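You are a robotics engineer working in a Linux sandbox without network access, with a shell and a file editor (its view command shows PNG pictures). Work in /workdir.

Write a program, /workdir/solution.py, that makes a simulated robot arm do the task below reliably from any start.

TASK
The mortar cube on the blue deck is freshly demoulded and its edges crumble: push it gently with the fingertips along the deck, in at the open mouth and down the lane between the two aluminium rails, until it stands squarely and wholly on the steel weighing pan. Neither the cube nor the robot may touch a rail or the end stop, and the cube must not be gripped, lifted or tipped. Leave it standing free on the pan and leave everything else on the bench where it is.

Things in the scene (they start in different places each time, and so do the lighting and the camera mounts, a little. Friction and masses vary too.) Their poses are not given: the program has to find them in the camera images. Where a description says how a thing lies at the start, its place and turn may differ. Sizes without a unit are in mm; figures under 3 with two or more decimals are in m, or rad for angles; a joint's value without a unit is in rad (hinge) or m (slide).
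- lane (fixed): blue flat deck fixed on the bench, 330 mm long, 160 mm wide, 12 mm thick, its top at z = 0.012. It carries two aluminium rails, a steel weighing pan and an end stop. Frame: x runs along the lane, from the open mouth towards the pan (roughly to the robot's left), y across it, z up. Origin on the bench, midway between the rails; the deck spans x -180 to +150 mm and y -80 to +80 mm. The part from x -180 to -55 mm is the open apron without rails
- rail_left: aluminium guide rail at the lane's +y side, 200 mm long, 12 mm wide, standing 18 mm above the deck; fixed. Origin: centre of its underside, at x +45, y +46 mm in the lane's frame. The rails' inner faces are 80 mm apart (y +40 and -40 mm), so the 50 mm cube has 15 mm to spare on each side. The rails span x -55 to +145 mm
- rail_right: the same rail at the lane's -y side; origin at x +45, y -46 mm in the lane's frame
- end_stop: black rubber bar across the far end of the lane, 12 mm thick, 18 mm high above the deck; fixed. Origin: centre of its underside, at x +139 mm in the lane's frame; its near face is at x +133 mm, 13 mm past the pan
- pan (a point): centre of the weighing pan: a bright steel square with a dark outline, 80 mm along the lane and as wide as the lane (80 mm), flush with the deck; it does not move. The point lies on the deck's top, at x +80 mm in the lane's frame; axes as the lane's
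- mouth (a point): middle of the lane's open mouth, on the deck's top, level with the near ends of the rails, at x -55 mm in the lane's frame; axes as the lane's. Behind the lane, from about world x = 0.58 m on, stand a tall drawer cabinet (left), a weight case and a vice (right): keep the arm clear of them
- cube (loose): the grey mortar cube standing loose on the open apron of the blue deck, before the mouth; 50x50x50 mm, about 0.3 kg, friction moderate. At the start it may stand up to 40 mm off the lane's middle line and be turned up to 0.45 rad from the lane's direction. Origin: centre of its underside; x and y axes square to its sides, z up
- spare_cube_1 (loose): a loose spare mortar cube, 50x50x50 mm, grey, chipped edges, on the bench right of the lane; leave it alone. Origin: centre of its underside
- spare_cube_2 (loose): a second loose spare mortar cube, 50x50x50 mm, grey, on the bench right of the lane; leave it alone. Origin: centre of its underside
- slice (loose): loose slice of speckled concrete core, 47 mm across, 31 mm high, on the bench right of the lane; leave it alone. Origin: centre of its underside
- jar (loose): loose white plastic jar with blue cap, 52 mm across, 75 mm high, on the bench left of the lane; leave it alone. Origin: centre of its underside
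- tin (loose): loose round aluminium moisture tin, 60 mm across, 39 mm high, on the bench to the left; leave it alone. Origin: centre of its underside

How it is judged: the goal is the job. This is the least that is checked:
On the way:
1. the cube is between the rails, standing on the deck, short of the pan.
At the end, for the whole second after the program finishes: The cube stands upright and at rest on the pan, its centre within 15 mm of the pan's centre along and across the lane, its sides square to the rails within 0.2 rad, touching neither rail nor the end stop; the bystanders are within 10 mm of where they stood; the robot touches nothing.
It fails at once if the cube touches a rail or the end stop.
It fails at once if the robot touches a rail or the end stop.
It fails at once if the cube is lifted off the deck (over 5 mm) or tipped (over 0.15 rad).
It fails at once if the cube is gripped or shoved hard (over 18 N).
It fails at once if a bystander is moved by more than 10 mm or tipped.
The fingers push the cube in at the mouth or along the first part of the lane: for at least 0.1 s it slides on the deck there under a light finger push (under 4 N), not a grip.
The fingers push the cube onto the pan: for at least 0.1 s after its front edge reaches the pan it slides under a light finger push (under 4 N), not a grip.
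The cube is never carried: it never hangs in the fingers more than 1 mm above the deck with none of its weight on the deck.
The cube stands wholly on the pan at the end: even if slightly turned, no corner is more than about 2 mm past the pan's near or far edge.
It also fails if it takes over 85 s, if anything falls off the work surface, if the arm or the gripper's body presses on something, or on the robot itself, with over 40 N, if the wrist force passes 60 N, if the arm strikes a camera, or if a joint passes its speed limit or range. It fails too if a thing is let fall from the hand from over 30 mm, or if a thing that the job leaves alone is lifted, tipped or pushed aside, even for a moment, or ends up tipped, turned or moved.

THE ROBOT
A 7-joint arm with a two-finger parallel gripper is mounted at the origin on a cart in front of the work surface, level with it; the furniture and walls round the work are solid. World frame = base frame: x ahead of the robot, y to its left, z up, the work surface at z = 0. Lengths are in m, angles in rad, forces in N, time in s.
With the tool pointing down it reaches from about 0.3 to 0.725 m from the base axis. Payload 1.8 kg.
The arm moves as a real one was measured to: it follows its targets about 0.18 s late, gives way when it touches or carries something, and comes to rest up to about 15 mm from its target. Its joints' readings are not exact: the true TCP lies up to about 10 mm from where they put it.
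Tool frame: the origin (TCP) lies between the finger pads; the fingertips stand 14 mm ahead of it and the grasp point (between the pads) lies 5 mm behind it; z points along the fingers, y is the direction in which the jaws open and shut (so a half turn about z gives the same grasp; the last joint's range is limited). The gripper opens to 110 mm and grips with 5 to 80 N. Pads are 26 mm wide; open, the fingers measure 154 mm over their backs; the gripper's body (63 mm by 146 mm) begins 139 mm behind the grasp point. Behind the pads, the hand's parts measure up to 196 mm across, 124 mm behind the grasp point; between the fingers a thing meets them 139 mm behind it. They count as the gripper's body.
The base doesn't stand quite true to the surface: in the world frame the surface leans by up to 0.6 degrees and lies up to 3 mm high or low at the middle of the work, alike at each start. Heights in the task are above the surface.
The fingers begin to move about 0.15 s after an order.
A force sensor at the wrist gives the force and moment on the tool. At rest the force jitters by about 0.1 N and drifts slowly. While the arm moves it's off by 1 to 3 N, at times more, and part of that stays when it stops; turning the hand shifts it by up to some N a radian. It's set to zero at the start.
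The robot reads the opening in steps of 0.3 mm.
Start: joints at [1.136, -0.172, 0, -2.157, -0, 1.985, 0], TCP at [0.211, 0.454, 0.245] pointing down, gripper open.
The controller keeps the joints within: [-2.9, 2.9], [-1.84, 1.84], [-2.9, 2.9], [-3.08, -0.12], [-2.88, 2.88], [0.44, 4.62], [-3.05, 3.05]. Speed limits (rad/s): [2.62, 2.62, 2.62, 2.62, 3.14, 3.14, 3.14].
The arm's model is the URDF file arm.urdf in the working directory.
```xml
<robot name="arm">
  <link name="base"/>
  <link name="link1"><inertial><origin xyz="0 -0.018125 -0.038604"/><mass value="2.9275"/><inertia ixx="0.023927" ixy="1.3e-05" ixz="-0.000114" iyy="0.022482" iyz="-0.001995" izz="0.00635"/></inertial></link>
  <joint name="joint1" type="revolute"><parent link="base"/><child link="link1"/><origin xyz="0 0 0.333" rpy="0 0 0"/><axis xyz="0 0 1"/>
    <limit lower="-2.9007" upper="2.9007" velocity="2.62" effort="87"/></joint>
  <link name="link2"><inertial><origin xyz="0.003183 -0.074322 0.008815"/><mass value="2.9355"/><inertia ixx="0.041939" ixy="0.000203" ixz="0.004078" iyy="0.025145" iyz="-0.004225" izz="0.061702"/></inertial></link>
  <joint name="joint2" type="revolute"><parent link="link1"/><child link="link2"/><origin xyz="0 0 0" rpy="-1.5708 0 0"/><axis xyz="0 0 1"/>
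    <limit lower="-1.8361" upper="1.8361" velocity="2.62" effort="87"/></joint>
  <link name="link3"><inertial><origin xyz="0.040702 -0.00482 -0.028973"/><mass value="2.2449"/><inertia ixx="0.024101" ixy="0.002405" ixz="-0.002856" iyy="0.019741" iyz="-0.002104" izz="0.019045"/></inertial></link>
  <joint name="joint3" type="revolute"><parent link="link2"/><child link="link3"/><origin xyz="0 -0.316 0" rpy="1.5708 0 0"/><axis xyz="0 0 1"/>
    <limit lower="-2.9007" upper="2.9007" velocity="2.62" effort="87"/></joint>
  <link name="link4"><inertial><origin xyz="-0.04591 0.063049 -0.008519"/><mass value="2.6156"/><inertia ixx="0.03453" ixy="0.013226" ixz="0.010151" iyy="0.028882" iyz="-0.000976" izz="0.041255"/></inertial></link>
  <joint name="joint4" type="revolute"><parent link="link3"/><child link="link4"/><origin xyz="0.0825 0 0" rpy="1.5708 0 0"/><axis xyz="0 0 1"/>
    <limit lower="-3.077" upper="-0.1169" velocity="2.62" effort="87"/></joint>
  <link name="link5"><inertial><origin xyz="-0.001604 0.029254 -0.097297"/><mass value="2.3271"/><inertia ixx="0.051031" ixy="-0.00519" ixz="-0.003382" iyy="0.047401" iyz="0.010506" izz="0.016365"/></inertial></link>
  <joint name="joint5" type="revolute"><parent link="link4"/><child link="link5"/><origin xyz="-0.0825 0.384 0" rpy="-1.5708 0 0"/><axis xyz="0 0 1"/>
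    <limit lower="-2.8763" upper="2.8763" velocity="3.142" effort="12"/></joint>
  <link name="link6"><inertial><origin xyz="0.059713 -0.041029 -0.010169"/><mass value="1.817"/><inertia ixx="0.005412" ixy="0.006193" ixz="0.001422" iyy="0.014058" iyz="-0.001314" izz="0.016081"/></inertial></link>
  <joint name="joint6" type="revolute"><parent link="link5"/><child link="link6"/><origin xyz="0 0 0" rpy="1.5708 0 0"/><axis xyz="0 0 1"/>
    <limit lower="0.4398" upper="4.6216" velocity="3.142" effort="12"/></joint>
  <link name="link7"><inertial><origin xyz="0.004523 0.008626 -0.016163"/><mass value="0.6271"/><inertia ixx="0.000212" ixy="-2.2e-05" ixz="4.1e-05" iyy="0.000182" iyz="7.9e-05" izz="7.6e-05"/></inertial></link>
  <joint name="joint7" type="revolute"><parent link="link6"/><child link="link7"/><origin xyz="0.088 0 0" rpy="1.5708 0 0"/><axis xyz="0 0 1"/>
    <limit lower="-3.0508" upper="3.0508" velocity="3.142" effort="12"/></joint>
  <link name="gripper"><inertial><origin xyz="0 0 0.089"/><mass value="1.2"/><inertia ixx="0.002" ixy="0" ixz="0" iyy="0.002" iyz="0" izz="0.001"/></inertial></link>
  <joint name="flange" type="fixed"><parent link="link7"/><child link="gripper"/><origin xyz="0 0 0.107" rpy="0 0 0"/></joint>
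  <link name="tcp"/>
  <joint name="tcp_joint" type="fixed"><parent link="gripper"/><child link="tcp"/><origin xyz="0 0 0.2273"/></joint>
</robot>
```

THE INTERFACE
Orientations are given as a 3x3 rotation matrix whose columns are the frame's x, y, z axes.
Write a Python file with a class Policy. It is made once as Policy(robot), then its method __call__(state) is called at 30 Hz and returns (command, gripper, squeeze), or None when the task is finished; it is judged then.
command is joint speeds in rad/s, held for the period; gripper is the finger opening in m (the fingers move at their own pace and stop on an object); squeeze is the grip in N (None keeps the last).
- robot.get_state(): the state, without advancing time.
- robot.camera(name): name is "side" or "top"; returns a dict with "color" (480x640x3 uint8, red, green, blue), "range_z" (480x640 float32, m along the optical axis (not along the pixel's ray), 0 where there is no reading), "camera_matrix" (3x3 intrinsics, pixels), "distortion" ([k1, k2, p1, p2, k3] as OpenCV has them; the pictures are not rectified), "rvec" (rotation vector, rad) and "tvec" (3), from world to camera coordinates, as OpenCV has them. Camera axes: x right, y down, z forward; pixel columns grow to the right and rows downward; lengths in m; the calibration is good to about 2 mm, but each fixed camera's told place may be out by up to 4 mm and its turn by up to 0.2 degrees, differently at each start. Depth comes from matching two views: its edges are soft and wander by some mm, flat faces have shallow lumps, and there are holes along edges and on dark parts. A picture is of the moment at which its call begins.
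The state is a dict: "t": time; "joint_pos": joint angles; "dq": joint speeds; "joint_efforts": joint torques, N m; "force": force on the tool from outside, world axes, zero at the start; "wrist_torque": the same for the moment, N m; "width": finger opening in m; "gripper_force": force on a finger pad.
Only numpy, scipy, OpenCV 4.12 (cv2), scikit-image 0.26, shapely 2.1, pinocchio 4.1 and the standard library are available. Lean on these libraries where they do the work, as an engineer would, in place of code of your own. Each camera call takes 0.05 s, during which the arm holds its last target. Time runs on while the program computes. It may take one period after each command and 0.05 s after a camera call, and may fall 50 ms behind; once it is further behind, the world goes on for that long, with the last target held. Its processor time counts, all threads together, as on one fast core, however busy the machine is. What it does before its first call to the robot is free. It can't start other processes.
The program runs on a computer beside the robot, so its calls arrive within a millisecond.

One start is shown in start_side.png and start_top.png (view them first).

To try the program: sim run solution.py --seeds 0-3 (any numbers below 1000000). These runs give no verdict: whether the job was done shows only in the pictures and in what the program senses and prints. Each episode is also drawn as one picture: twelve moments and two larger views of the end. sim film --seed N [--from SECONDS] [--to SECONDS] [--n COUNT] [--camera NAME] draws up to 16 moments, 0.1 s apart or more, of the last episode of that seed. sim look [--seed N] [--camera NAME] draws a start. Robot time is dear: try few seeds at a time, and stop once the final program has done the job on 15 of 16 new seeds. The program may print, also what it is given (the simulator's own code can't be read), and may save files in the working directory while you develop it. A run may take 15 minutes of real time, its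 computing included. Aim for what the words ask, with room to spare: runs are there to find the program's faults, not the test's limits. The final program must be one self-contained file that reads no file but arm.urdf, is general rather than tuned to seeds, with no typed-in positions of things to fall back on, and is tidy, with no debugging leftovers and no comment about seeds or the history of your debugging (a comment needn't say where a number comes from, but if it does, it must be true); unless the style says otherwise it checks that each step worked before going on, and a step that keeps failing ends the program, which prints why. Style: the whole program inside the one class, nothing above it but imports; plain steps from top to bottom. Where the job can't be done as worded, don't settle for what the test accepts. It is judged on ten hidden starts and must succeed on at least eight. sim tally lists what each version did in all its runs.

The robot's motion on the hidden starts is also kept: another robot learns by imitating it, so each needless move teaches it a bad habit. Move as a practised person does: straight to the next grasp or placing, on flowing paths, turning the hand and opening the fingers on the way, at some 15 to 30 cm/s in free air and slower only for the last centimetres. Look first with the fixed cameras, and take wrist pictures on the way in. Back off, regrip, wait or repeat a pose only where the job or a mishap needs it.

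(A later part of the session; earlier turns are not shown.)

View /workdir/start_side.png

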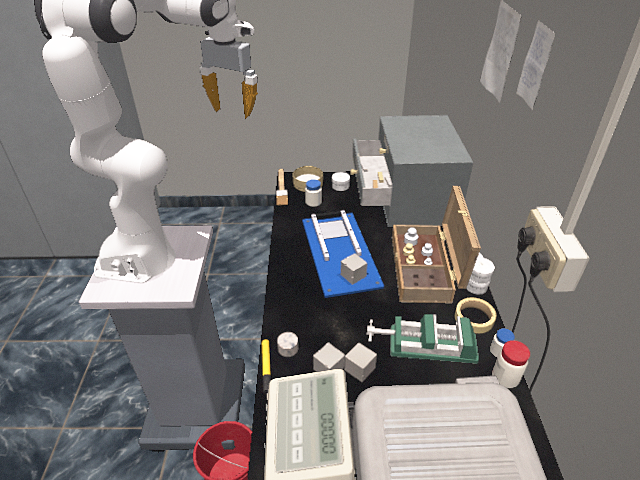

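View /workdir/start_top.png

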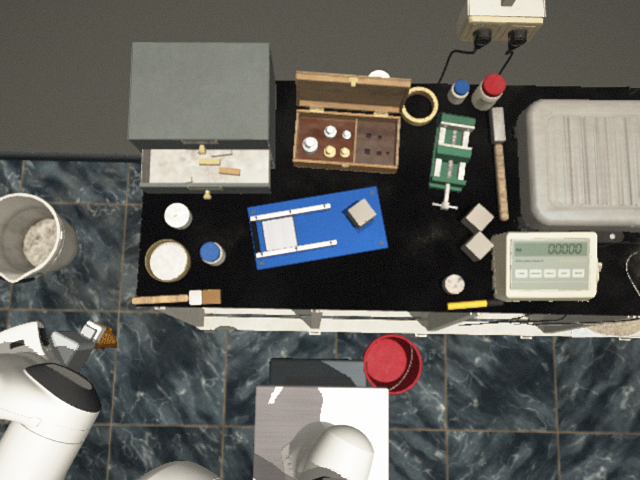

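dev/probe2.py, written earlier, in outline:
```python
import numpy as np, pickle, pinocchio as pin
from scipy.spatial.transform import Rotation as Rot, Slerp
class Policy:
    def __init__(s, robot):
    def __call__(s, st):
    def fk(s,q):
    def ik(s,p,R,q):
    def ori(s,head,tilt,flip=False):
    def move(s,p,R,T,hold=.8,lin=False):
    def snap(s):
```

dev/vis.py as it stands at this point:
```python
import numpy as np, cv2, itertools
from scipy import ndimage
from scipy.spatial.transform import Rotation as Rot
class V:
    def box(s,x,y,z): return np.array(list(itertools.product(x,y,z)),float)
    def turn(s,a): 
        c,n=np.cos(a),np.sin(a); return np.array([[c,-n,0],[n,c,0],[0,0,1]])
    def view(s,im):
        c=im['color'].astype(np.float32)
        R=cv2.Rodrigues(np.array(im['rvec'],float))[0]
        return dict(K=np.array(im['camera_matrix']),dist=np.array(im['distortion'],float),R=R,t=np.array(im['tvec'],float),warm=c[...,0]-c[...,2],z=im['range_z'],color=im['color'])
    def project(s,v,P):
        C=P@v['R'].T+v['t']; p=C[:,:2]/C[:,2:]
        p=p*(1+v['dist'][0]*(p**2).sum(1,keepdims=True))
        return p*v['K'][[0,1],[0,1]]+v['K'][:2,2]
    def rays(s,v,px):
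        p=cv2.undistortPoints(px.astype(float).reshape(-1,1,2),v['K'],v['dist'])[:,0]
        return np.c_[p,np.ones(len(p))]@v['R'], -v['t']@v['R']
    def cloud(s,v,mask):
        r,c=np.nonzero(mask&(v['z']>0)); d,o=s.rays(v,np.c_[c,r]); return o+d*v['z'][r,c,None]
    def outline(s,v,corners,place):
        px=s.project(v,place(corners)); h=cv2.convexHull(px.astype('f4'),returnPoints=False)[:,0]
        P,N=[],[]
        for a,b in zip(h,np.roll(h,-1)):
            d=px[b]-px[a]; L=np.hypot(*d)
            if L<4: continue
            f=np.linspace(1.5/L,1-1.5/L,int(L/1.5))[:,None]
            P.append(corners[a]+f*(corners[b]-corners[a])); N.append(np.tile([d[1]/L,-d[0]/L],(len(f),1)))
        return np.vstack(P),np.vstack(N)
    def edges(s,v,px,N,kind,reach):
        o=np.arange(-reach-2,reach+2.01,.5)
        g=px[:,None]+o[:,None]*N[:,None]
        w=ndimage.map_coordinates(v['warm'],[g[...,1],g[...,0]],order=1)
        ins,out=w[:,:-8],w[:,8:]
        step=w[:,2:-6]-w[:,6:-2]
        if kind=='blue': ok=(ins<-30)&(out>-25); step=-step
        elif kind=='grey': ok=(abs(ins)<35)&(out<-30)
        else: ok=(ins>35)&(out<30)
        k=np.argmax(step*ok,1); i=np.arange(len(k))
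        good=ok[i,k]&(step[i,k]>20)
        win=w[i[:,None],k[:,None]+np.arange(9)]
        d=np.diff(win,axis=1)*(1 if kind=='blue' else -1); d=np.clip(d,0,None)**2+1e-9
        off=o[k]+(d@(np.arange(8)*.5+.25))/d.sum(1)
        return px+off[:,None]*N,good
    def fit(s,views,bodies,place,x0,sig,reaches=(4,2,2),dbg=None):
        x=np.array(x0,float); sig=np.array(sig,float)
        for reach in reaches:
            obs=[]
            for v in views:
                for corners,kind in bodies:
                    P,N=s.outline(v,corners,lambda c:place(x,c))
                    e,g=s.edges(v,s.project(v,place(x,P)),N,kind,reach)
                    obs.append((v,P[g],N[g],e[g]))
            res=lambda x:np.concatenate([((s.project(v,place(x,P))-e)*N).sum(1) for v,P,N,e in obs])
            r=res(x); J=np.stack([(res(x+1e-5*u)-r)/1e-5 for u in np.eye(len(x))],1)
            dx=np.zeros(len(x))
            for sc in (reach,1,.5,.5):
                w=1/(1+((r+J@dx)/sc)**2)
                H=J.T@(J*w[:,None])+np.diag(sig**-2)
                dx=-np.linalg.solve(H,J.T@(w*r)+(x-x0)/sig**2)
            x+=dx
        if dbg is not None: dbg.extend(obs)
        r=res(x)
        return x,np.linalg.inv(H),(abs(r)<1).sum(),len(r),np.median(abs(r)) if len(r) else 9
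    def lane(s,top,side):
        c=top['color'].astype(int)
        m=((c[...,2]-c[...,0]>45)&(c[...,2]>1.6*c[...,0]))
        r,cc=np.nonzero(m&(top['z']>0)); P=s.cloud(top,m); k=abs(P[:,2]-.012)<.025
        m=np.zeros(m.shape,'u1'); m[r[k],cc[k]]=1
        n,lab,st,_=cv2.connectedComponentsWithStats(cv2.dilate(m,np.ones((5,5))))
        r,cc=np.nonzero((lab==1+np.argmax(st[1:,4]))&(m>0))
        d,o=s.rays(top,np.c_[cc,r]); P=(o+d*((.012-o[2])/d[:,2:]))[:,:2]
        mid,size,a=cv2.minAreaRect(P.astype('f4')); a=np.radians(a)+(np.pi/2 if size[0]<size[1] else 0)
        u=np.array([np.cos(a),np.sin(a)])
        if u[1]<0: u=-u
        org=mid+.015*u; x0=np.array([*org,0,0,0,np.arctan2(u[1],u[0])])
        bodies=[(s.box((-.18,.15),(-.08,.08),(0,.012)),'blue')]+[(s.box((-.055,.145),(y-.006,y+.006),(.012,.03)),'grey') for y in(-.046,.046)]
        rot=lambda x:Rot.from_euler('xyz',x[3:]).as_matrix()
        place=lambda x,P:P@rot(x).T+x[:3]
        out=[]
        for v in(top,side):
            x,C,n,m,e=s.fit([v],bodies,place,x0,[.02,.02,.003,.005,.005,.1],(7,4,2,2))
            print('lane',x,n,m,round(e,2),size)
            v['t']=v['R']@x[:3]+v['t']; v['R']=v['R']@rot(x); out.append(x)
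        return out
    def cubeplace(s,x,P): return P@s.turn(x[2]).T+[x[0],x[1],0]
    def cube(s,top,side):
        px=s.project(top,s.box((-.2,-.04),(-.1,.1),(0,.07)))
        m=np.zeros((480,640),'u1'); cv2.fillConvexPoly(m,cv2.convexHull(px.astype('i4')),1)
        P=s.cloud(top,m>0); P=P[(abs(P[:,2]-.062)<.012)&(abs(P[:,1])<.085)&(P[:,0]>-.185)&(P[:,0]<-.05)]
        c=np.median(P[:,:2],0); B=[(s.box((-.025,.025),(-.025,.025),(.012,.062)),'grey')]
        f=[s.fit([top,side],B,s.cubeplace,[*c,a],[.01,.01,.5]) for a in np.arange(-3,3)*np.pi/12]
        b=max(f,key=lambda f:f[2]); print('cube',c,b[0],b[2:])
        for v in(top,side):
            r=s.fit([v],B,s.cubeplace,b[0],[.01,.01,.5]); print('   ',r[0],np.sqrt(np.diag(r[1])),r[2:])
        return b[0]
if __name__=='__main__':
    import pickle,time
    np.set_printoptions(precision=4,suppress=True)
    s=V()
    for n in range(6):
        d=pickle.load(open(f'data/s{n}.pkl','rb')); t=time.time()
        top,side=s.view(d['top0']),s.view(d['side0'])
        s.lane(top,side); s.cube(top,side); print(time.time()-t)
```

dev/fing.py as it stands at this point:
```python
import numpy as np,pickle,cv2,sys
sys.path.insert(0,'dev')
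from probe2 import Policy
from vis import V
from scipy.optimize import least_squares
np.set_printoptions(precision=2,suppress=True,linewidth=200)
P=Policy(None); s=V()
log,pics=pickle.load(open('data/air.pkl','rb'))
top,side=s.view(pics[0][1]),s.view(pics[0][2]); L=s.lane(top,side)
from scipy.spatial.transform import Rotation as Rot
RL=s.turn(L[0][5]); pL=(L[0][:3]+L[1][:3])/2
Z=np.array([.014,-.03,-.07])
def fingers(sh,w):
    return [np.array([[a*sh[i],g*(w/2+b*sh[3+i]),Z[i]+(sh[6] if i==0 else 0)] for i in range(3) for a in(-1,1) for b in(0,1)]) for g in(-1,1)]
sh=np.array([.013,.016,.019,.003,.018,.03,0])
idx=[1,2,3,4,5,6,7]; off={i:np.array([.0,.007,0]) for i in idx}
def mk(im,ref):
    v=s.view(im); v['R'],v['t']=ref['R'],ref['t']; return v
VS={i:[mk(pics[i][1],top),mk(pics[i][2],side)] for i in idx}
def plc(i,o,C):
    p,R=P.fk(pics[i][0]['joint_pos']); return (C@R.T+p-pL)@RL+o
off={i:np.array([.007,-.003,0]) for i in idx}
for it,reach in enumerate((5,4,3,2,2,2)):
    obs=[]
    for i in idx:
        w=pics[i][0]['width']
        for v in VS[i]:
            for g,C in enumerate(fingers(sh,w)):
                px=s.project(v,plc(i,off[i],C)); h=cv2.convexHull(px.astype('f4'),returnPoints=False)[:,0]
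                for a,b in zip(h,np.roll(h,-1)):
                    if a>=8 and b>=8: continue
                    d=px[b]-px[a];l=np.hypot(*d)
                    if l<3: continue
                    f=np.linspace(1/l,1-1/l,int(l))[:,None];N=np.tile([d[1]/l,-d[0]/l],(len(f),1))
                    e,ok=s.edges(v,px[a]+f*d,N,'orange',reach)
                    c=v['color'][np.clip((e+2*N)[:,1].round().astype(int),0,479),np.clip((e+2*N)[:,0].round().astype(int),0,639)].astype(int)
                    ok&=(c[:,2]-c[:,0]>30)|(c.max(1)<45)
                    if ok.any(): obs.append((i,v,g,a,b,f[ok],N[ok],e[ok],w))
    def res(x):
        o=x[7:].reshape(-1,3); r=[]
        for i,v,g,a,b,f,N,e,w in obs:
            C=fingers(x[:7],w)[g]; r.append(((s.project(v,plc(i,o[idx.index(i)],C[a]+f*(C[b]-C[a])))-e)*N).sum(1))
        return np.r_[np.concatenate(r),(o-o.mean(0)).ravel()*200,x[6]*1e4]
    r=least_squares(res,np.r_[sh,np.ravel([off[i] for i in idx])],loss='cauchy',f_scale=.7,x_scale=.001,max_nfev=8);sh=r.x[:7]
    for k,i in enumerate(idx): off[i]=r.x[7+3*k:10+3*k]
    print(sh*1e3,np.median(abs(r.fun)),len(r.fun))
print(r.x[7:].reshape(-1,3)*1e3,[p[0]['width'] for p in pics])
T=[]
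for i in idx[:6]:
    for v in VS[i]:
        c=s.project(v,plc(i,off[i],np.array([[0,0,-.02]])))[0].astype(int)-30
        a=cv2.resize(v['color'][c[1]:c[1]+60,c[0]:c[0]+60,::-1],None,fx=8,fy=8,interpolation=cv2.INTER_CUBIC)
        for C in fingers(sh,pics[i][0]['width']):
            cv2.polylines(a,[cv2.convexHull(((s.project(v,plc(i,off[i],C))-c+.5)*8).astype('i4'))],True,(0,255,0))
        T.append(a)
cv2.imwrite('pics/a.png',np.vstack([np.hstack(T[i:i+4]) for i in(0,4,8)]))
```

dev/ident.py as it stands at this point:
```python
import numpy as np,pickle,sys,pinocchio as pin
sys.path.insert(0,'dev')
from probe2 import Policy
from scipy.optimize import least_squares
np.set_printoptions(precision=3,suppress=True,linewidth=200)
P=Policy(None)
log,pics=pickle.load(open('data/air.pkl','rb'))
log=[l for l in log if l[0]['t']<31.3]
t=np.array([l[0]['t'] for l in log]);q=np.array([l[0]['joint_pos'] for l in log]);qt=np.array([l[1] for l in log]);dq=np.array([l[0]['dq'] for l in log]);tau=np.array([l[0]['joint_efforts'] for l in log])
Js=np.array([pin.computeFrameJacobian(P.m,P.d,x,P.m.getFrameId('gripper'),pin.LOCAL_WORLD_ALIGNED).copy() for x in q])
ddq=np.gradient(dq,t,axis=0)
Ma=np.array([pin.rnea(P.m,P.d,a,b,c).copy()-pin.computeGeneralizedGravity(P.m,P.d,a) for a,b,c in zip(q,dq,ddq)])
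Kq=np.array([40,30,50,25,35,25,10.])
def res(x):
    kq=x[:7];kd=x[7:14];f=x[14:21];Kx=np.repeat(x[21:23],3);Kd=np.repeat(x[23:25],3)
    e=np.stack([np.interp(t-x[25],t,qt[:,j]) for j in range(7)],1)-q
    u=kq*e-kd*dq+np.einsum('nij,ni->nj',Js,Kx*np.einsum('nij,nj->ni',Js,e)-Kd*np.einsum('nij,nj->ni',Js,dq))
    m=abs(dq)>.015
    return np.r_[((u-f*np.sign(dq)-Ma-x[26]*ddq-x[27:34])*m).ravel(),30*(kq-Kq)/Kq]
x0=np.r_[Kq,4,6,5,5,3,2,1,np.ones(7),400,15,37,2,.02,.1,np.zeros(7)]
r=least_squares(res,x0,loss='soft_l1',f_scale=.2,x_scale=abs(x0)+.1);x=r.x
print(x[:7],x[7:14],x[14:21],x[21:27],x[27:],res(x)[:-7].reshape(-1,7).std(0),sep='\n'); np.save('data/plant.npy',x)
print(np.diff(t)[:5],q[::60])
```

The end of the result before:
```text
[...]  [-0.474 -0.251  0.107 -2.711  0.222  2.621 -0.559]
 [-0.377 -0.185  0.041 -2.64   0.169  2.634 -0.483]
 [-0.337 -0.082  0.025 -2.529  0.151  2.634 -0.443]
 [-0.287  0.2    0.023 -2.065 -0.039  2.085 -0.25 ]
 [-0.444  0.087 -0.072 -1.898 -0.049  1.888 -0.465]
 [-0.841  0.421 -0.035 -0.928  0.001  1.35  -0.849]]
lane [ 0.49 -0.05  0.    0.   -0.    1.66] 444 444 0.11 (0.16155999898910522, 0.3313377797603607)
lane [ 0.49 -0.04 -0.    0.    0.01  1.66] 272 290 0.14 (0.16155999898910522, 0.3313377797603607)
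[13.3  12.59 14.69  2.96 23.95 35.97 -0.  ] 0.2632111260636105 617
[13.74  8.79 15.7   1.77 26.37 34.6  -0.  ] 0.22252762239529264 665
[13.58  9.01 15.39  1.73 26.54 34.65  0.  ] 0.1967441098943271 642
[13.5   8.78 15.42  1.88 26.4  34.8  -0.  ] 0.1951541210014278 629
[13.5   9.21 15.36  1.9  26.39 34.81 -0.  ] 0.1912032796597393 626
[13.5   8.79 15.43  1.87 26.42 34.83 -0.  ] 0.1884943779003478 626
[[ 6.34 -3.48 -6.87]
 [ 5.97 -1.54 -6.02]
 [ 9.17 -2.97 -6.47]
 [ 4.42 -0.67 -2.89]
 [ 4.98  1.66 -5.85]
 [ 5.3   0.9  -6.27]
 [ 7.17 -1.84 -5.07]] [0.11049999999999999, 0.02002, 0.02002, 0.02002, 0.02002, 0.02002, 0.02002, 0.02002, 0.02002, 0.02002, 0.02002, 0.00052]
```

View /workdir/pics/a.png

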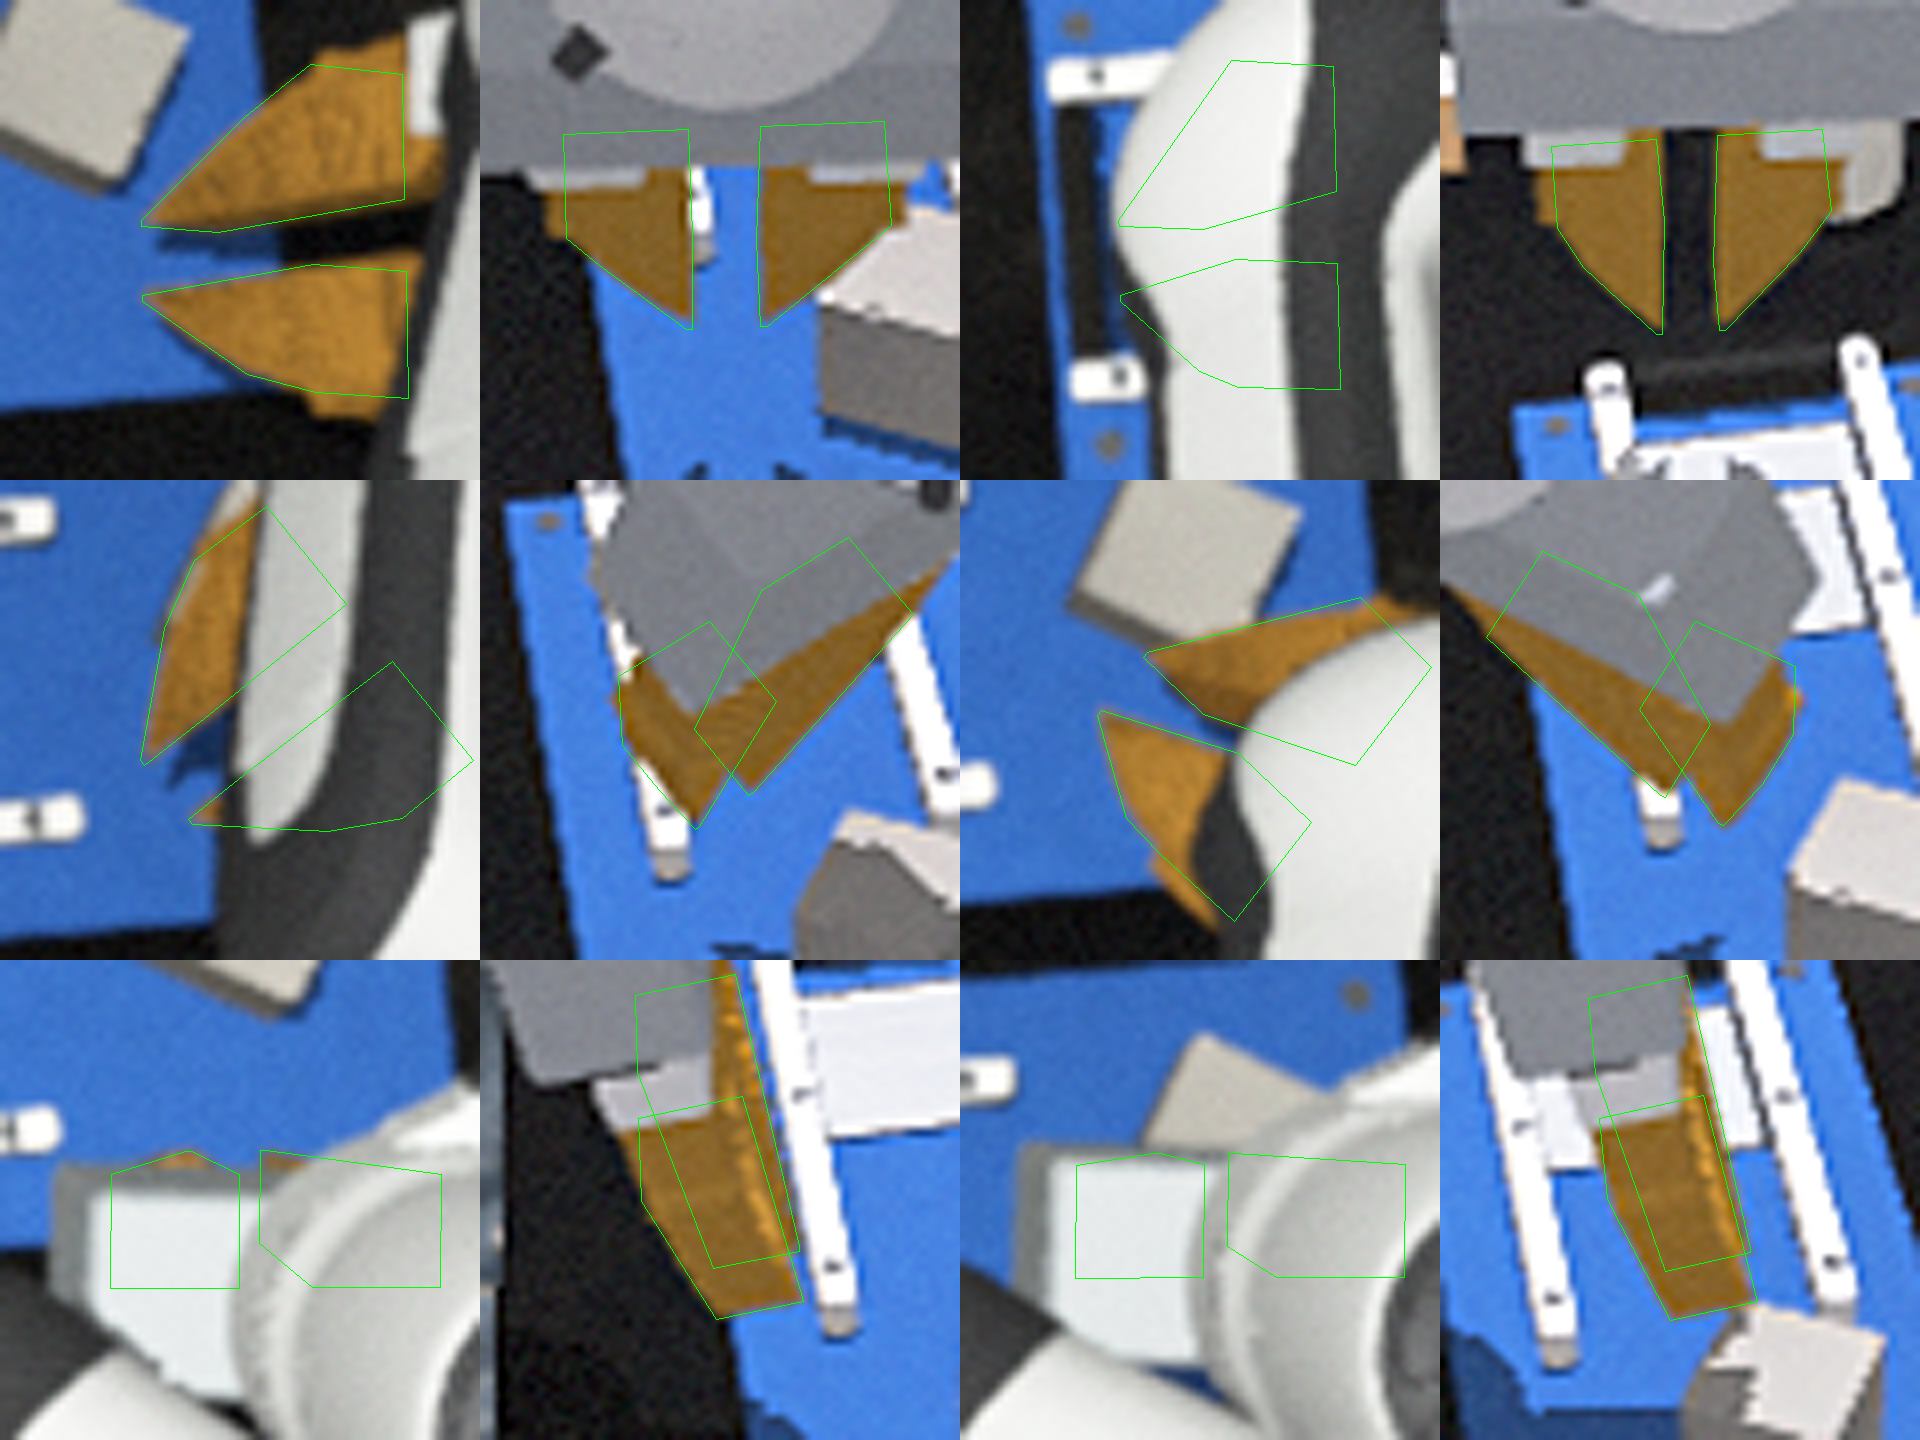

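```bash
cd /workdir; for i in $(seq 6 45); do sim look --seed $i --camera top; done | tail -2; ls pics | head -8; python3 - <<'E'
import cv2,glob,numpy as np,re
fs=sorted([f for f in glob.glob('pics/*') if 'look' in f],key=lambda f:[int(x) for x in re.findall(r'\d+',f)])
T=[cv2.imread(f)[110:310,190:470] for f in fs][:40];print(len(T),cv2.imread(fs[0]).shape)
cv2.imwrite('pics/a.png',np.vstack([np.hstack(T[i:i+8]) for i in range(0,40,8)]))
E
```

View /workdir/pics/a.png

```text
picture: /workdir/pics/look_39.png
picture: /workdir/pics/look_40.png
a.png
b.png
film_7_0.png
look_1.png
look_10.png
look_11.png
look_12.png
look_13.png
40 (480, 640, 3)
```

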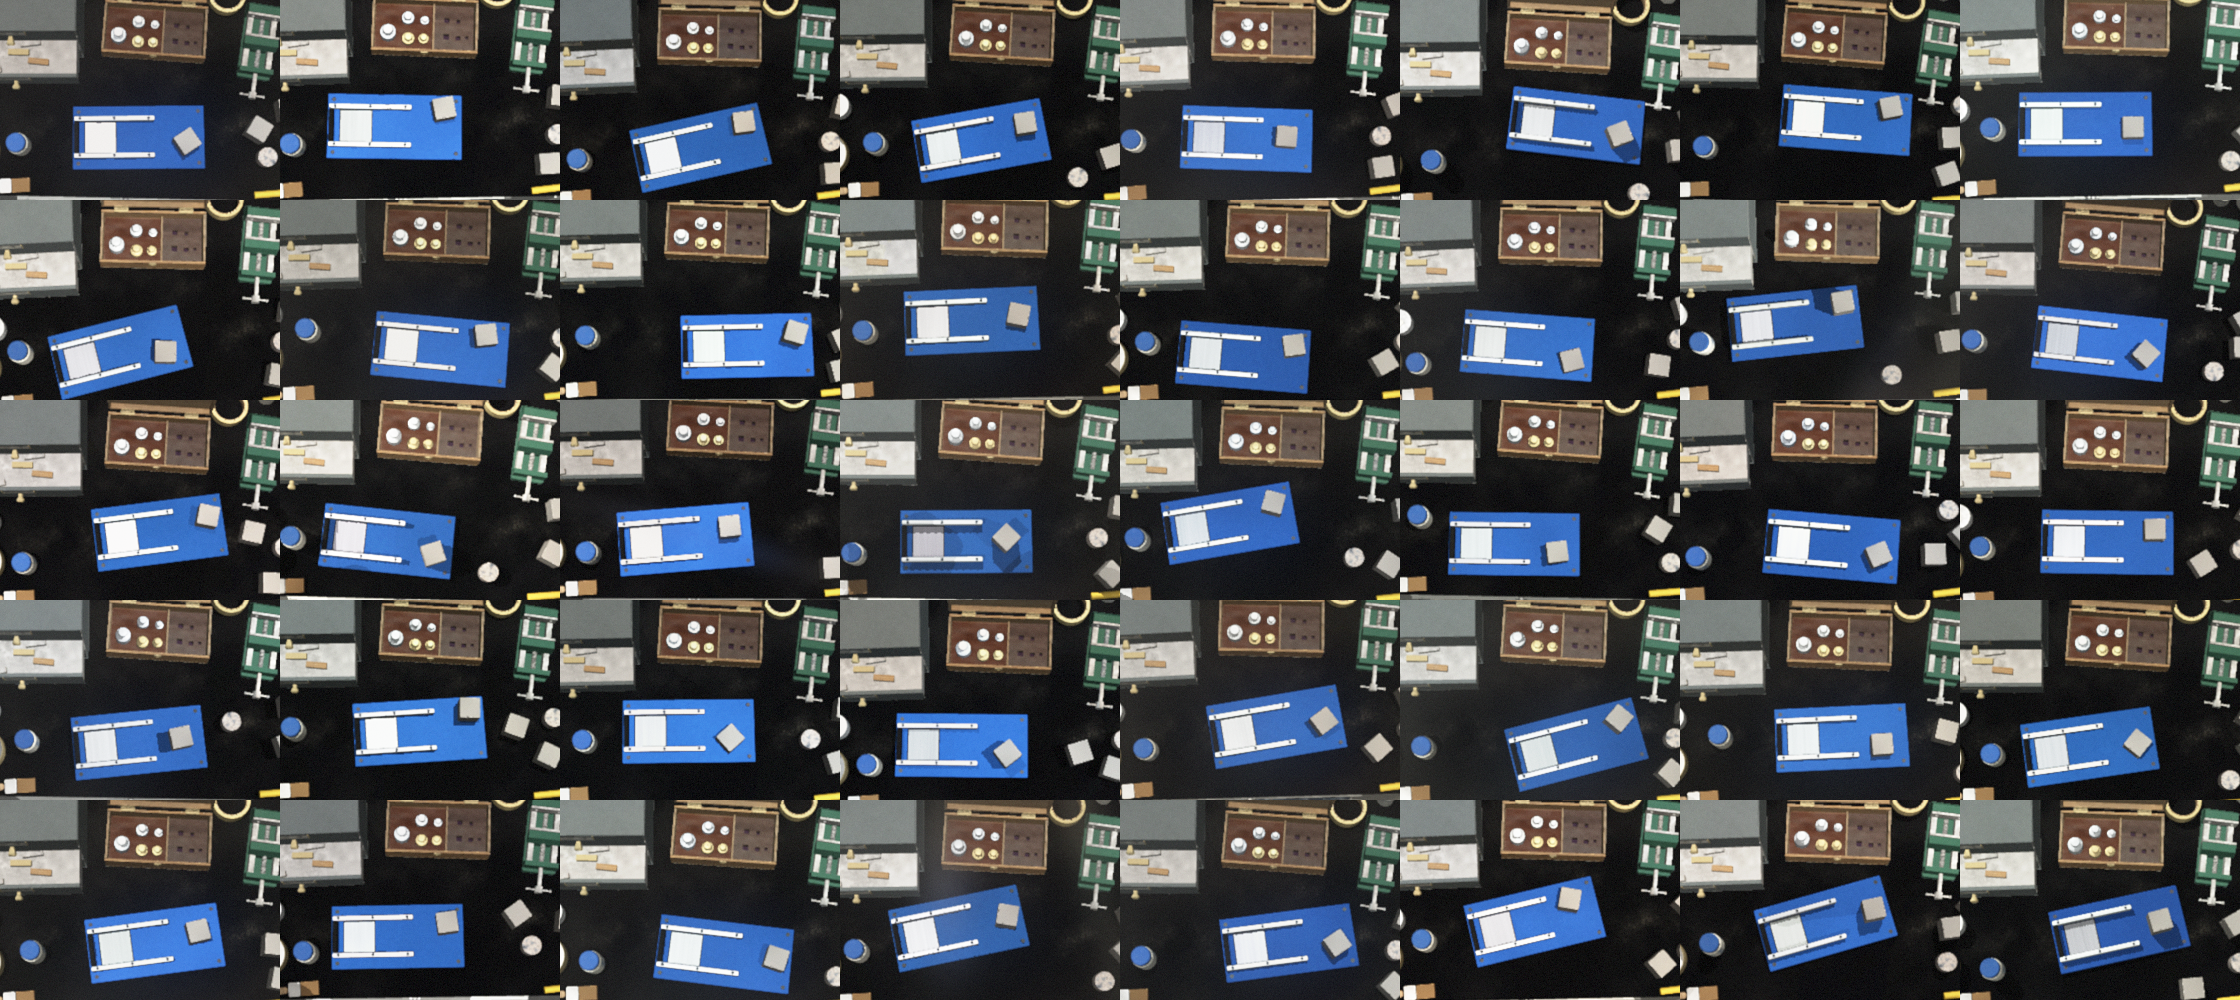

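```bash
cd /workdir; python3 - <<'E'
s=open('dev/vis.py').read()
s=s.replace("obs.append((v,P[g]","g&=(P[:,2]>.011)|(kind!='blue')\n                    obs.append((v,P[g]")
open('dev/vis.py','w').write(s)
s=open('dev/fing.py').read()
s=s.replace("[a*sh[i],","[a*(sh[0]+(sh[2]-sh[0])*(Z[0]-Z[i])/(Z[0]-Z[2])),").replace("Z=np.array([.014,-.03,-.07])","Z=np.array([.014,-.03,-.075])").replace("x[6]*1e4]","x[6]*1e4,x[1]]")
s+='''
from scipy.spatial import ConvexHull
for i in idx:
    v=VS[i][1]; m=cv2.erode((v['warm']>45).astype('u1'),np.ones((5,5)))>0
    Q=s.cloud(v,m); p,R=P.fk(pics[i][0]['joint_pos']); o=-v['t']@v['R']
    out=[]
    T=((Q-off[i])@RL.T+pL-p)@R; k=(abs(T[:,0])<.04)&(abs(T[:,1])<.06)&(T[:,2]>-.07)&(T[:,2]<.03); T=T[k]
    d=(Q[k]-o);d/=np.linalg.norm(d,axis=1)[:,None]; d=d@RL.T@R
    hit=[]
    for C in fingers(sh,.02):
        E=ConvexHull(C).equations; den=d@E[:,:3].T; t=-(T@E[:,:3].T+E[:,3])/den
        a=np.where(den<0,t,-9).max(1);b=np.where(den>0,t,9).min(1); hit.append(np.where(a<b,a,9))
    h=np.min(hit,0);h=h[h<1]; print(i,len(h),np.percentile(h,[10,50,90])*1e3 if len(h) else 0)
'''
open('dev/fing.py','w').write(s)
E
python3 dev/vis.py | cut -c1-70; python3 dev/fing.py
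cat > dev/servo.py <<'E'
import numpy as np,pinocchio as pin,sys
sys.path.insert(0,'dev')
from probe2 import Policy
np.set_printoptions(precision=1,suppress=True,linewidth=200)
P=Policy(None);x=np.load('data/plant.npy');G=P.m.getFrameId('gripper')
class Plant:
    def __init__(s,q,fs=1): s.q=q.copy();s.v=np.zeros(7);s.qt=q.copy();s.t=0;s.h=[q.copy()]*8;s.fs=fs;s.tr=[]
    def step(s,v,T):
        n=round(T*300);dt=1/300
        J=pin.computeFrameJacobian(P.m,P.d,s.q,G,pin.LOCAL_WORLD_ALIGNED);M=pin.crba(P.m,P.d,s.q);M=np.triu(M)+np.triu(M,1).T+np.eye(7)*x[26]
        K=np.diag(x[:7])+J.T@np.diag(np.repeat(x[21:23],3))@J;D=np.diag(x[7:14])+J.T@np.diag(np.repeat(x[23:25],3))@J
        for i in range(n):
            s.qt=s.qt+v*dt; s.h=s.h[1:]+[s.qt]
            Df=D+np.diag(s.fs*x[14:21]/np.maximum(abs(s.v),.003))
            s.v=np.linalg.solve(M+dt*Df,M@s.v+dt*(K@(s.h[0]-s.q)+x[27:34]));s.q=s.q+s.v*dt;s.t+=dt
def trial(kp,ki,ff,lead,fs=1,show=False):
    h=np.pi/2; q=np.array([-0.449,0.192,-0.05,-2.111,0.395,1.995,-2.385])
    def pose(t):
        a=np.clip(t/1.3,0,1);a=a*a*(3-2*a); b=np.clip(t-1.3,0,5); c=np.clip(t-1.6,0,1.8)/1.8
        return np.array([.49-.03*c,-.2+.035*b,.16-.11*a]),P.ori(h+.6*(1-c)*a,.4)
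    q=P.ik(*pose(0),P.ik(*pose(0),q)); pl=Plant(q,fs); qt=q.copy();I=np.zeros(7);E=[];ts=[0];hist=[q];n=0;tp=-1/30;vr=np.zeros(7);V=[]
    while pl.t<7:
        t=pl.t;dt=t-tp;tp=t
        qr=P.ik(*pose(t),hist[-1]); vr=(qr-hist[-1])/dt; hist.append(qr);ts.append(t)
        H=np.array(hist); ql=np.array([np.interp(t-lead,ts,H[:,j]) for j in range(7)]); e=ql-pl.q
        I+=ki*e*dt
        tgt=qr+kp*e+I+ff*np.array([.01,.022,.008,.025,.022,.012,.025])*np.tanh(vr/.02)
        v=np.clip((tgt-qt)*30,-2,2);qt=qt+v/30
        E.append(np.r_[P.fk(pl.q)[0]-P.fk(ql)[0],pin.log3(P.fk(pl.q)[1]@P.fk(ql)[1].T)[2]]*1e3);V.append(v)
        pl.step(v,1/30);n+=1
        if n%8==0 and t<6.3: pl.step(0*v,.05)
    E=np.array(E)
    if show: print(E[::5].T)
    return np.r_[abs(E[35:]).max(0),E[35:].std(0),np.abs(np.diff(V,axis=0)).mean()*100]
if __name__=='__main__':
  for kp,ki,ff in[(0,0,0),(0,3,0),(1,6,0),(2,10,0),(3,15,0),(1,6,.7),(2,10,.7),(2,16,0),(5,20,0)]:
    print(kp,ki,ff,trial(kp,ki,ff,.15))
  trial(2,10,0,.15,show=True)
E
python3 dev/servo.py
```

```text
lane [ 0.4921 -0.0453  0.0011  0.0025 -0.0003  1.6578] 355 355 0.12 (0
lane [ 0.4895 -0.0612 -0.0012  0.0011 -0.0001  1.6589] 177 183 0.15 (0
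cube [-0.1145 -0.017 ] [-0.1164 -0.0143 -0.4874] (np.int64(70), 91, np
    [-0.1168 -0.0155 -0.5269] [0.0005 0.0005 0.0256] (np.int64(58), 58
    [-0.0982 -0.0163 -0.4967] [0.0007 0.0005 0.0268] (np.int64(61), 61
0.13939332962036133
lane [ 0.5268  0.0239 -0.0004  0.0024 -0.0004  1.8289] 354 354 0.1 (0.
lane [ 0.5323  0.0155 -0.0023  0.0015  0.0022  1.8271] 170 192 0.14 (0
cube [-0.1365 -0.0189] [-0.1347 -0.0195 -1.3223] (np.int64(118), 119, 
    [-0.1355 -0.0194 -1.3413] [0.0005 0.0005 0.0258] (np.int64(57), 57
    [-0.1331 -0.02   -1.3495] [0.0007 0.0005 0.037 ] (np.int64(60), 60
0.12660813331604004
lane [ 0.4656  0.052   0.0002  0.0018 -0.0004  1.6846] 351 351 0.08 (0
lane [ 0.4699  0.0356 -0.0023  0.0008  0.0004  1.6809] 162 172 0.17 (0
cube [-0.1369 -0.0153] [-0.1372 -0.0124 -0.1756] (np.int64(78), 80, np
    [-0.1375 -0.0137 -0.1346] [0.0005 0.0005 0.0264] (np.int64(52), 52
    [-0.1193 -0.0136 -0.1378] [0.0008 0.0005 0.0221] (np.int64(58), 58
0.11705827713012695
lane [ 0.5016 -0.0844  0.0012  0.0024  0.0001  1.4862] 345 348 0.12 (0
lane [ 0.4997 -0.0825  0.0004 -0.0003  0.0016  1.4894] 244 262 0.14 (0
cube [-0.126  -0.0052] [-0.1296 -0.0078  0.663 ] (np.int64(120), 121, 
    [-0.1303 -0.0078  0.6813] [0.0005 0.0005 0.0247] (np.int64(56), 56
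    [-0.1285 -0.0076  0.6697] [0.0006 0.0005 0.0324] (np.int64(63), 64
0.1130068302154541
lane [ 0.4982  0.0837 -0.0026  0.0028 -0.0003  1.4788] 357 357 0.13 (0
lane [0.4987 0.0616 0.0017 0.0002 0.0002 1.485 ] 212 222 0.14 (0.32985
cube [-0.1274  0.0226] [-0.1321  0.0215  0.7723] (np.int64(68), 92, np
    [-0.1324  0.0217  0.7834] [0.0005 0.0005 0.0277] (np.int64(54), 54
    [-0.115   0.0224  0.777 ] [0.0008 0.0006 0.0414] (np.int64(60), 60
0.1095285415649414
lane [ 0.5697 -0.0307 -0.0034  0.0022  0.      1.5619] 346 346 0.13 (0
lane [ 0.5687 -0.0312  0.0003  0.0003  0.0013  1.5659] 171 194 0.18 (0
cube [-0.1033  0.0078] [-0.1061  0.002  -0.8426] (np.int64(118), 118, 
    [-0.1069  0.0019 -0.8344] [0.0005 0.0005 0.0267] (np.int64(56), 56
    [-0.1047  0.0024 -0.8246] [0.0007 0.0005 0.0369] (np.int64(62), 62
0.11144089698791504
lane [ 0.49 -0.05  0.    0.   -0.    1.66] 355 355 0.12 (0.16155999898910522, 0.3313377797603607)
lane [ 0.49 -0.06 -0.    0.   -0.    1.66] 177 183 0.15 (0.16155999898910522, 0.3313377797603607)
[13.3  16.   14.74 -2.01 18.79 34.66 -0.  ] 0.27252997879994334 643
[13.18 -0.02 14.02 -0.2  21.38 37.23  0.  ] 0.26613938654450486 710
[13.14 -0.   13.66 -0.19 22.63 37.3  -0.  ] 0.2146138919815873 669
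[13.08 -0.   13.73 -0.16 22.49 37.2  -0.  ] 0.2038413882414596 657
[13.08  0.   13.65 -0.17 22.57 37.22 -0.  ] 0.2081238772491209 653
[13.1   0.   13.65 -0.17 22.54 37.24 -0.  ] 0.205305740731732 652
[[ 0.73 -1.68 10.37]
 [-2.07  0.63  7.35]
 [ 2.56 -0.57  8.46]
 [-2.28  0.08 10.91]
 [-2.6   2.17 10.25]
 [-1.75  3.26  9.37]
 [ 0.71  1.07 10.16]] [0.11049999999999999, 0.02002, 0.02002, 0.02002, 0.02002, 0.02002, 0.02002, 0.02002, 0.02002, 0.02002, 0.02002, 0.00052]
1 155 [-30.25 -19.6  -11.66]
2 168 [-38.92 -24.35 -12.7 ]
3 95 [-32.28 -18.46  -7.04]
4 88 [-36.54 -18.91  -4.5 ]
5 199 [-34.38 -26.26 -15.77]
6 133 [-51.47 -18.9  -13.19]
7 206 [-33.6  -20.29 -12.45]
0 0 0 [ 6.6  7.9  4.4 56.4  2.5  3.5  1.3 21.   2.9]
0 3 0 [ 8.6  9.8  6.  66.2  2.7  2.6  1.4 16.7  3.4]
1 6 0 [ 4.9  7.2  4.9 34.8  1.3  1.7  1.1  7.9  4. ]
2 10 0 [ 28.4 120.8   6.4 252.4   9.6  45.8   2.9  67.2  22.6]
3 15 0 [219.5 312.2 548.1 455.   87.9 135.1 172.2 195.1  42.9]
1 6 0.7 [ 4.1  5.2  4.9 16.8  1.   1.3  1.6  3.8  5.2]
2 10 0.7 [ 6.   4.8  7.3 24.9  2.8  2.2  2.5  5.7 10.4]
2 16 0 [370.7 317.9 411.2 591.8 119.5 144.3 173.5 314.2  29.4]
5 20 0 [363.8 472.  463.5 514.8 131.6 156.3 150.4 229.6  38.2]
[[   0.     0.     0.2   -5.4    3.    -1.8   -3.6    6.8   -1.    -2.     4.2   -5.2    2.7   -2.5   -4.     7.6  -10.7    5.7   -4.1   -4.5    5.7  -10.4   11.    -9.1    8.2    7.3  -25.8   15.4
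     0.3  -28.4   -3.7   -2.6   -0.2  -24.8    4.5   -2.1   -2.3]
 [   0.    -0.     3.8    1.2   -1.1    2.5   -3.     3.    -9.2    0.8   -0.5   -5.1    6.    -7.7    1.9    4.7  -10.1   11.9  -11.5    0.9   12.3  -20.9   26.1  -25.6   26.7   19.6  -57.8   55.4
    34.9 -104.6  -37.1  116.9   -4.3 -104.5    4.4  106.2   -2.8]
 [   0.     0.1    6.1   -1.2   -3.     5.9   -4.7   -4.     4.1   -4.5    2.4    2.6   -4.8    6.2   -3.    -0.9    1.8   -1.7   -0.3    1.9    1.6   -1.    -0.6   -2.1    2.7   -1.3   -0.8    4.7
    -4.5    2.1    4.8   -3.1    0.4    1.2    1.9   -1.    -2.6]
 [  -0.    -0.5  -20.2    2.8   -6.2  -11.1   11.8    3.    12.    14.8   15.6   -4.9    4.7   -0.1   -5.1    7.3   -7.     5.1  -12.4   -5.4   -7.2   -4.6   24.   -33.1   32.7  -40.    41.6  154.3
  -166.4 -163.9   67.3  163.6   57.3  -65.7  -35.3  -10.7  -86.2]]
```

```bash
cd /workdir; python3 - <<'E'
s=open('dev/vis.py').read()
s=s.replace("g&=(P[:,2]>.011)|(kind!='blue')\n                    ","").replace("[.02,.02,.003,.005,.005,.1]","[.02,.02,.003,.002,.002,.1]")
open('dev/vis.py','w').write(s)
s=open('dev/servo.py').read()
s=s.replace("pose(t),hist[-1]); vr=(qr-hist[-1])/dt","pose(n/30),hist[-1]); vr=(qr-hist[-1])*30")
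s=s.replace("H=np.array(hist); ql=np.array([np.interp(t-lead,ts,H[:,j]) for j in range(7)]);","ql=ql+(hist[-2]-ql)*(1-np.exp(-dt/lead));")
s=s.replace("V=[]\n","V=[];ql=q.copy();F=np.zeros(7)\n").replace("        tgt=qr+kp*e+I+ff*np.array([.01,.022,.008,.025,.022,.012,.025])*np.tanh(vr/.02)","        F+=.35*(np.tanh(vr/.015)-F)\n        tgt=qr+kp*e+I+ff*(np.linalg.solve(KK(qr),x[14:21]*F) if MOD else np.array([.01,.022,.008,.025,.022,.012,.025])*F)")
s=s.replace("n%8==0","n%6==0")
s=s[:s.index("if __name__")]+'''
def KK(q):
    J=pin.computeFrameJacobian(P.m,P.d,q,G,pin.LOCAL_WORLD_ALIGNED);return np.diag(x[:7])+J.T@np.diag(np.repeat(x[21:23],3))@J
for MOD in(0,1):
  for kp,ki,ff in[(.5,3,0),(1,5,0),(0,2,1),(.5,3,.8),(.5,3,1),(1,3,1),(1,5,.8)]:
    print(MOD,kp,ki,ff,trial(kp,ki,ff,.16),trial(kp,ki,ff,.16,.7))
trial(.5,3,1,.16,show=True)
'''
open('dev/servo.py','w').write(s)
E
python3 dev/vis.py | cut -c1-70; python3 dev/fing.py; python3 dev/servo.py
```

```text
lane [ 0.4922 -0.0453  0.0005  0.0004 -0.      1.6579] 444 444 0.12 (0
lane [ 0.4879 -0.0407 -0.0025  0.0002  0.0008  1.6601] 273 275 0.14 (0
cube [-0.1146 -0.0168] [-0.1172 -0.0158 -0.5159] (np.int64(119), 119, 
    [-0.1169 -0.0155 -0.527 ] [0.0005 0.0005 0.0255] (np.int64(58), 58
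    [-0.1176 -0.0162 -0.499 ] [0.0007 0.0005 0.0269] (np.int64(61), 61
0.12190747261047363
lane [ 0.5273  0.024  -0.0019  0.0003 -0.      1.8297] 442 442 0.14 (0
lane [ 0.5326  0.0252 -0.008   0.0004  0.001   1.831 ] 264 284 0.21 (0
cube [-0.1364 -0.0185] [-0.1361 -0.0192 -1.3262] (np.int64(118), 119, 
    [-0.1357 -0.0191 -1.3421] [0.0005 0.0005 0.0258] (np.int64(57), 57
    [-0.1371 -0.0192 -1.3526] [0.0007 0.0005 0.0371] (np.int64(60), 60
0.11484313011169434
lane [ 0.4658  0.052  -0.0004  0.0002 -0.0001  1.6847] 439 439 0.09 (0
lane [ 0.4679  0.057  -0.0034  0.0001  0.0007  1.6822] 233 250 0.13 (0
cube [-0.137  -0.0151] [-0.1379 -0.0135 -0.1383] (np.int64(110), 110, 
    [-0.1375 -0.0136 -0.1345] [0.0005 0.0005 0.0263] (np.int64(52), 52
    [-0.1395 -0.0134 -0.1383] [0.0008 0.0005 0.0222] (np.int64(58), 58
0.10581159591674805
lane [ 0.5019 -0.0845  0.0001  0.0003  0.0001  1.4866] 432 435 0.11 (0
lane [ 0.4999 -0.0802 -0.0002 -0.0001  0.0007  1.4895] 287 291 0.12 (0
cube [-0.1259 -0.0048] [-0.1303 -0.0076  0.6672] (np.int64(120), 121, 
    [-0.1304 -0.0076  0.6814] [0.0005 0.0005 0.0248] (np.int64(56), 56
    [-0.1301 -0.0076  0.67  ] [0.0006 0.0005 0.0324] (np.int64(63), 64
0.10706424713134766
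lane [ 0.4985  0.0837 -0.0037  0.0004 -0.0001  1.4793] 445 445 0.13 (0
lane [0.5006 0.0839 0.0012 0.     0.0006 1.4854] 230 242 0.17 (0.32985
cube [-0.1279  0.023 ] [-0.1334  0.0221  0.7778] (np.int64(112), 114, 
    [-0.1325  0.0218  0.7827] [0.0005 0.0005 0.0277] (np.int64(54), 54
    [-0.1368  0.0225  0.7766] [0.0008 0.0006 0.0413] (np.int64(60), 60
0.10305094718933105
lane [ 0.5703 -0.0308 -0.0051  0.0003  0.0001  1.5631] 430 430 0.16 (0
lane [ 0.5683 -0.0252  0.0015  0.      0.0007  1.5659] 257 270 0.19 (0
cube [-0.1031  0.0078] [-0.108   0.0021 -0.8158] (np.int64(105), 118, 
    [-0.107   0.0022 -0.8347] [0.0005 0.0005 0.0269] (np.int64(56), 56
    [-0.1118  0.0021 -0.824 ] [0.0007 0.0005 0.0371] (np.int64(62), 62
0.10523509979248047
lane [ 0.49 -0.05  0.    0.   -0.    1.66] 444 444 0.12 (0.16155999898910522, 0.3313377797603607)
lane [ 0.49 -0.04 -0.    0.    0.    1.66] 273 275 0.14 (0.16155999898910522, 0.3313377797603607)
[13.15 10.41 14.12  3.08 22.94 37.51 -0.  ] 0.2599157141721057 641
[13.14 -0.   14.41  2.85 23.06 38.34 -0.  ] 0.24358561186539168 677
[13.07  0.   14.27  3.08 23.37 38.57 -0.  ] 0.22715059175860597 659
[13.01  0.   14.28  3.19 23.37 38.66 -0.  ] 0.21997918259298674 651
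[13.02 -0.   14.27  3.2  23.38 38.68 -0.  ] 0.2186815352318503 649
[13.02 -0.   14.27  3.2  23.38 38.69 -0.  ] 0.21885198487062482 649
[[ 6.38 -3.33 -4.11]
 [ 5.99 -1.65 -4.99]
 [ 9.16 -3.18 -6.01]
 [ 4.57 -1.2  -3.88]
 [ 5.23  1.32 -4.34]
 [ 5.22  0.9  -4.74]
 [ 7.73 -1.79 -3.84]] [0.11049999999999999, 0.02002, 0.02002, 0.02002, 0.02002, 0.02002, 0.02002, 0.02002, 0.02002, 0.02002, 0.02002, 0.00052]
1 83 [-11.56  -2.11   9.43]
2 104 [-23.99  -7.41   0.84]
3 64 [-12.91  -0.28  15.65]
4 71 [-16.4    2.41  19.74]
5 142 [-12.47  -4.42   0.88]
6 99 [-30.85   3.88   8.81]
7 166 [-18.4    1.     9.21]
0 0.5 3 0 [ 5.6  7.6  3.8 37.1  1.5  1.6  0.9  8.4  1.2] [ 4.8  4.7  2.4 27.7  1.3  1.1  0.7  6.4  1.1]
0 1 5 0 [ 4.5  5.   4.9 29.9  1.1  1.1  1.2  6.   2.1] [ 3.8  2.8  3.7 24.2  0.9  0.8  1.   4.5  1.9]
0 0 2 1 [ 3.9  3.9  4.4 15.5  1.2  1.6  1.4  5.4  1.1] [ 3.1  3.8  6.1 22.5  1.   1.4  1.7  8.2  1.1]
0 0.5 3 0.8 [ 3.5  3.   2.3 11.2  0.9  1.   0.7  2.9  1.3] [2.  2.7 3.5 9.5 0.7 0.9 0.9 3.4 1.3]
0 0.5 3 1 [ 2.4  3.   3.2 10.2  0.8  1.   0.9  3.5  1.4] [ 1.9  2.8  4.8 17.3  0.6  1.1  1.2  5.1  1.5]
0 1 3 1 [2.  3.  2.  9.1 0.7 0.9 0.7 3.4 2. ] [ 1.8  3.2  3.5 13.3  0.5  1.   0.9  4.3  2. ]
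0 1 5 0.8 [ 2.   2.7  1.7 13.2  0.7  0.8  0.6  3.   2.1] [ 1.7  2.8  2.3 10.5  0.5  0.8  0.7  3.   2. ]
1 0.5 3 0 [ 5.6  7.6  3.8 37.1  1.5  1.6  0.9  8.4  1.2] [ 4.8  4.7  2.4 27.7  1.3  1.1  0.7  6.4  1.1]
1 1 5 0 [ 4.5  5.   4.9 29.9  1.1  1.1  1.2  6.   2.1] [ 3.8  2.8  3.7 24.2  0.9  0.8  1.   4.5  1.9]
1 0 2 1 [ 3.1  2.1  3.2 14.2  1.1  0.6  0.9  3.7  1.1] [ 2.1  2.5  3.3 10.4  0.8  0.7  1.1  3.2  1. ]
1 0.5 3 0.8 [ 3.3  1.9  2.3 17.5  0.9  0.5  0.6  3.9  1.3] [1.9 1.7 2.3 9.9 0.6 0.4 0.6 2.4 1.3]
1 0.5 3 1 [ 2.1  1.8  2.3 13.6  0.8  0.4  0.6  2.9  1.4] [1.8 2.3 2.3 7.3 0.5 0.6 0.8 2.3 1.5]
1 1 3 1 [ 2.   1.4  1.8 14.   0.6  0.3  0.5  2.7  1.9] [1.6 1.7 1.8 6.4 0.5 0.5 0.5 2.1 2. ]
1 1 5 0.8 [ 2.5  1.8  1.7 17.5  0.7  0.4  0.7  3.4  2. ] [ 1.7  1.3  1.7 11.3  0.5  0.4  0.4  2.3  2. ]
[[ 0.   0.  -1.  -2.  -0.7  0.1 -0.   0.6  0.9  1.4  2.   1.7  0.5 -0.  -0.  -0.1 -0.   0.1  0.2  0.  -0.1 -0.6 -2.  -0.7 -0.2 -0.2 -0.1 -0.1 -0.1 -0.  -0.  -0.1 -0.   0.   0. ]
 [ 0.  -0.1  0.8  0.8  0.8  0.1 -0.4  0.1 -0.  -1.3 -0.9  0.4 -0.5 -1.  -0.2  0.1  0.2  0.4  0.4  0.2  0.2  0.1  0.   0.2 -0.1 -0.4 -0.1  0.  -0.  -0.  -0.1 -0.3 -0.5 -0.   0.2]
 [ 0.   1.   3.6  1.1 -2.  -2.2 -1.3 -1.5 -2.3 -0.2  1.2  0.3  0.   0.4  0.3 -0.1 -0.1 -0.  -0.1 -0.1 -0.1 -0.1  0.5  0.5 -0.4 -0.3  0.2  0.1 -0.1 -0.   0.   0.  -0.  -0.1 -0. ]
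 [-0.  -5.1 -7.5 -2.4  1.7  4.3  3.8  2.2  6.6 -3.1  2.4  6.9  0.3  2.2  1.3  0.4 -0.7 -1.5 -0.7  2.5  1.8 -4.1 -3.2 -0.2  0.2  0.2  0.1 -0.  -0.1 -0.1 -0.1 -0.1 -0.1  0.1  0.1]]
```

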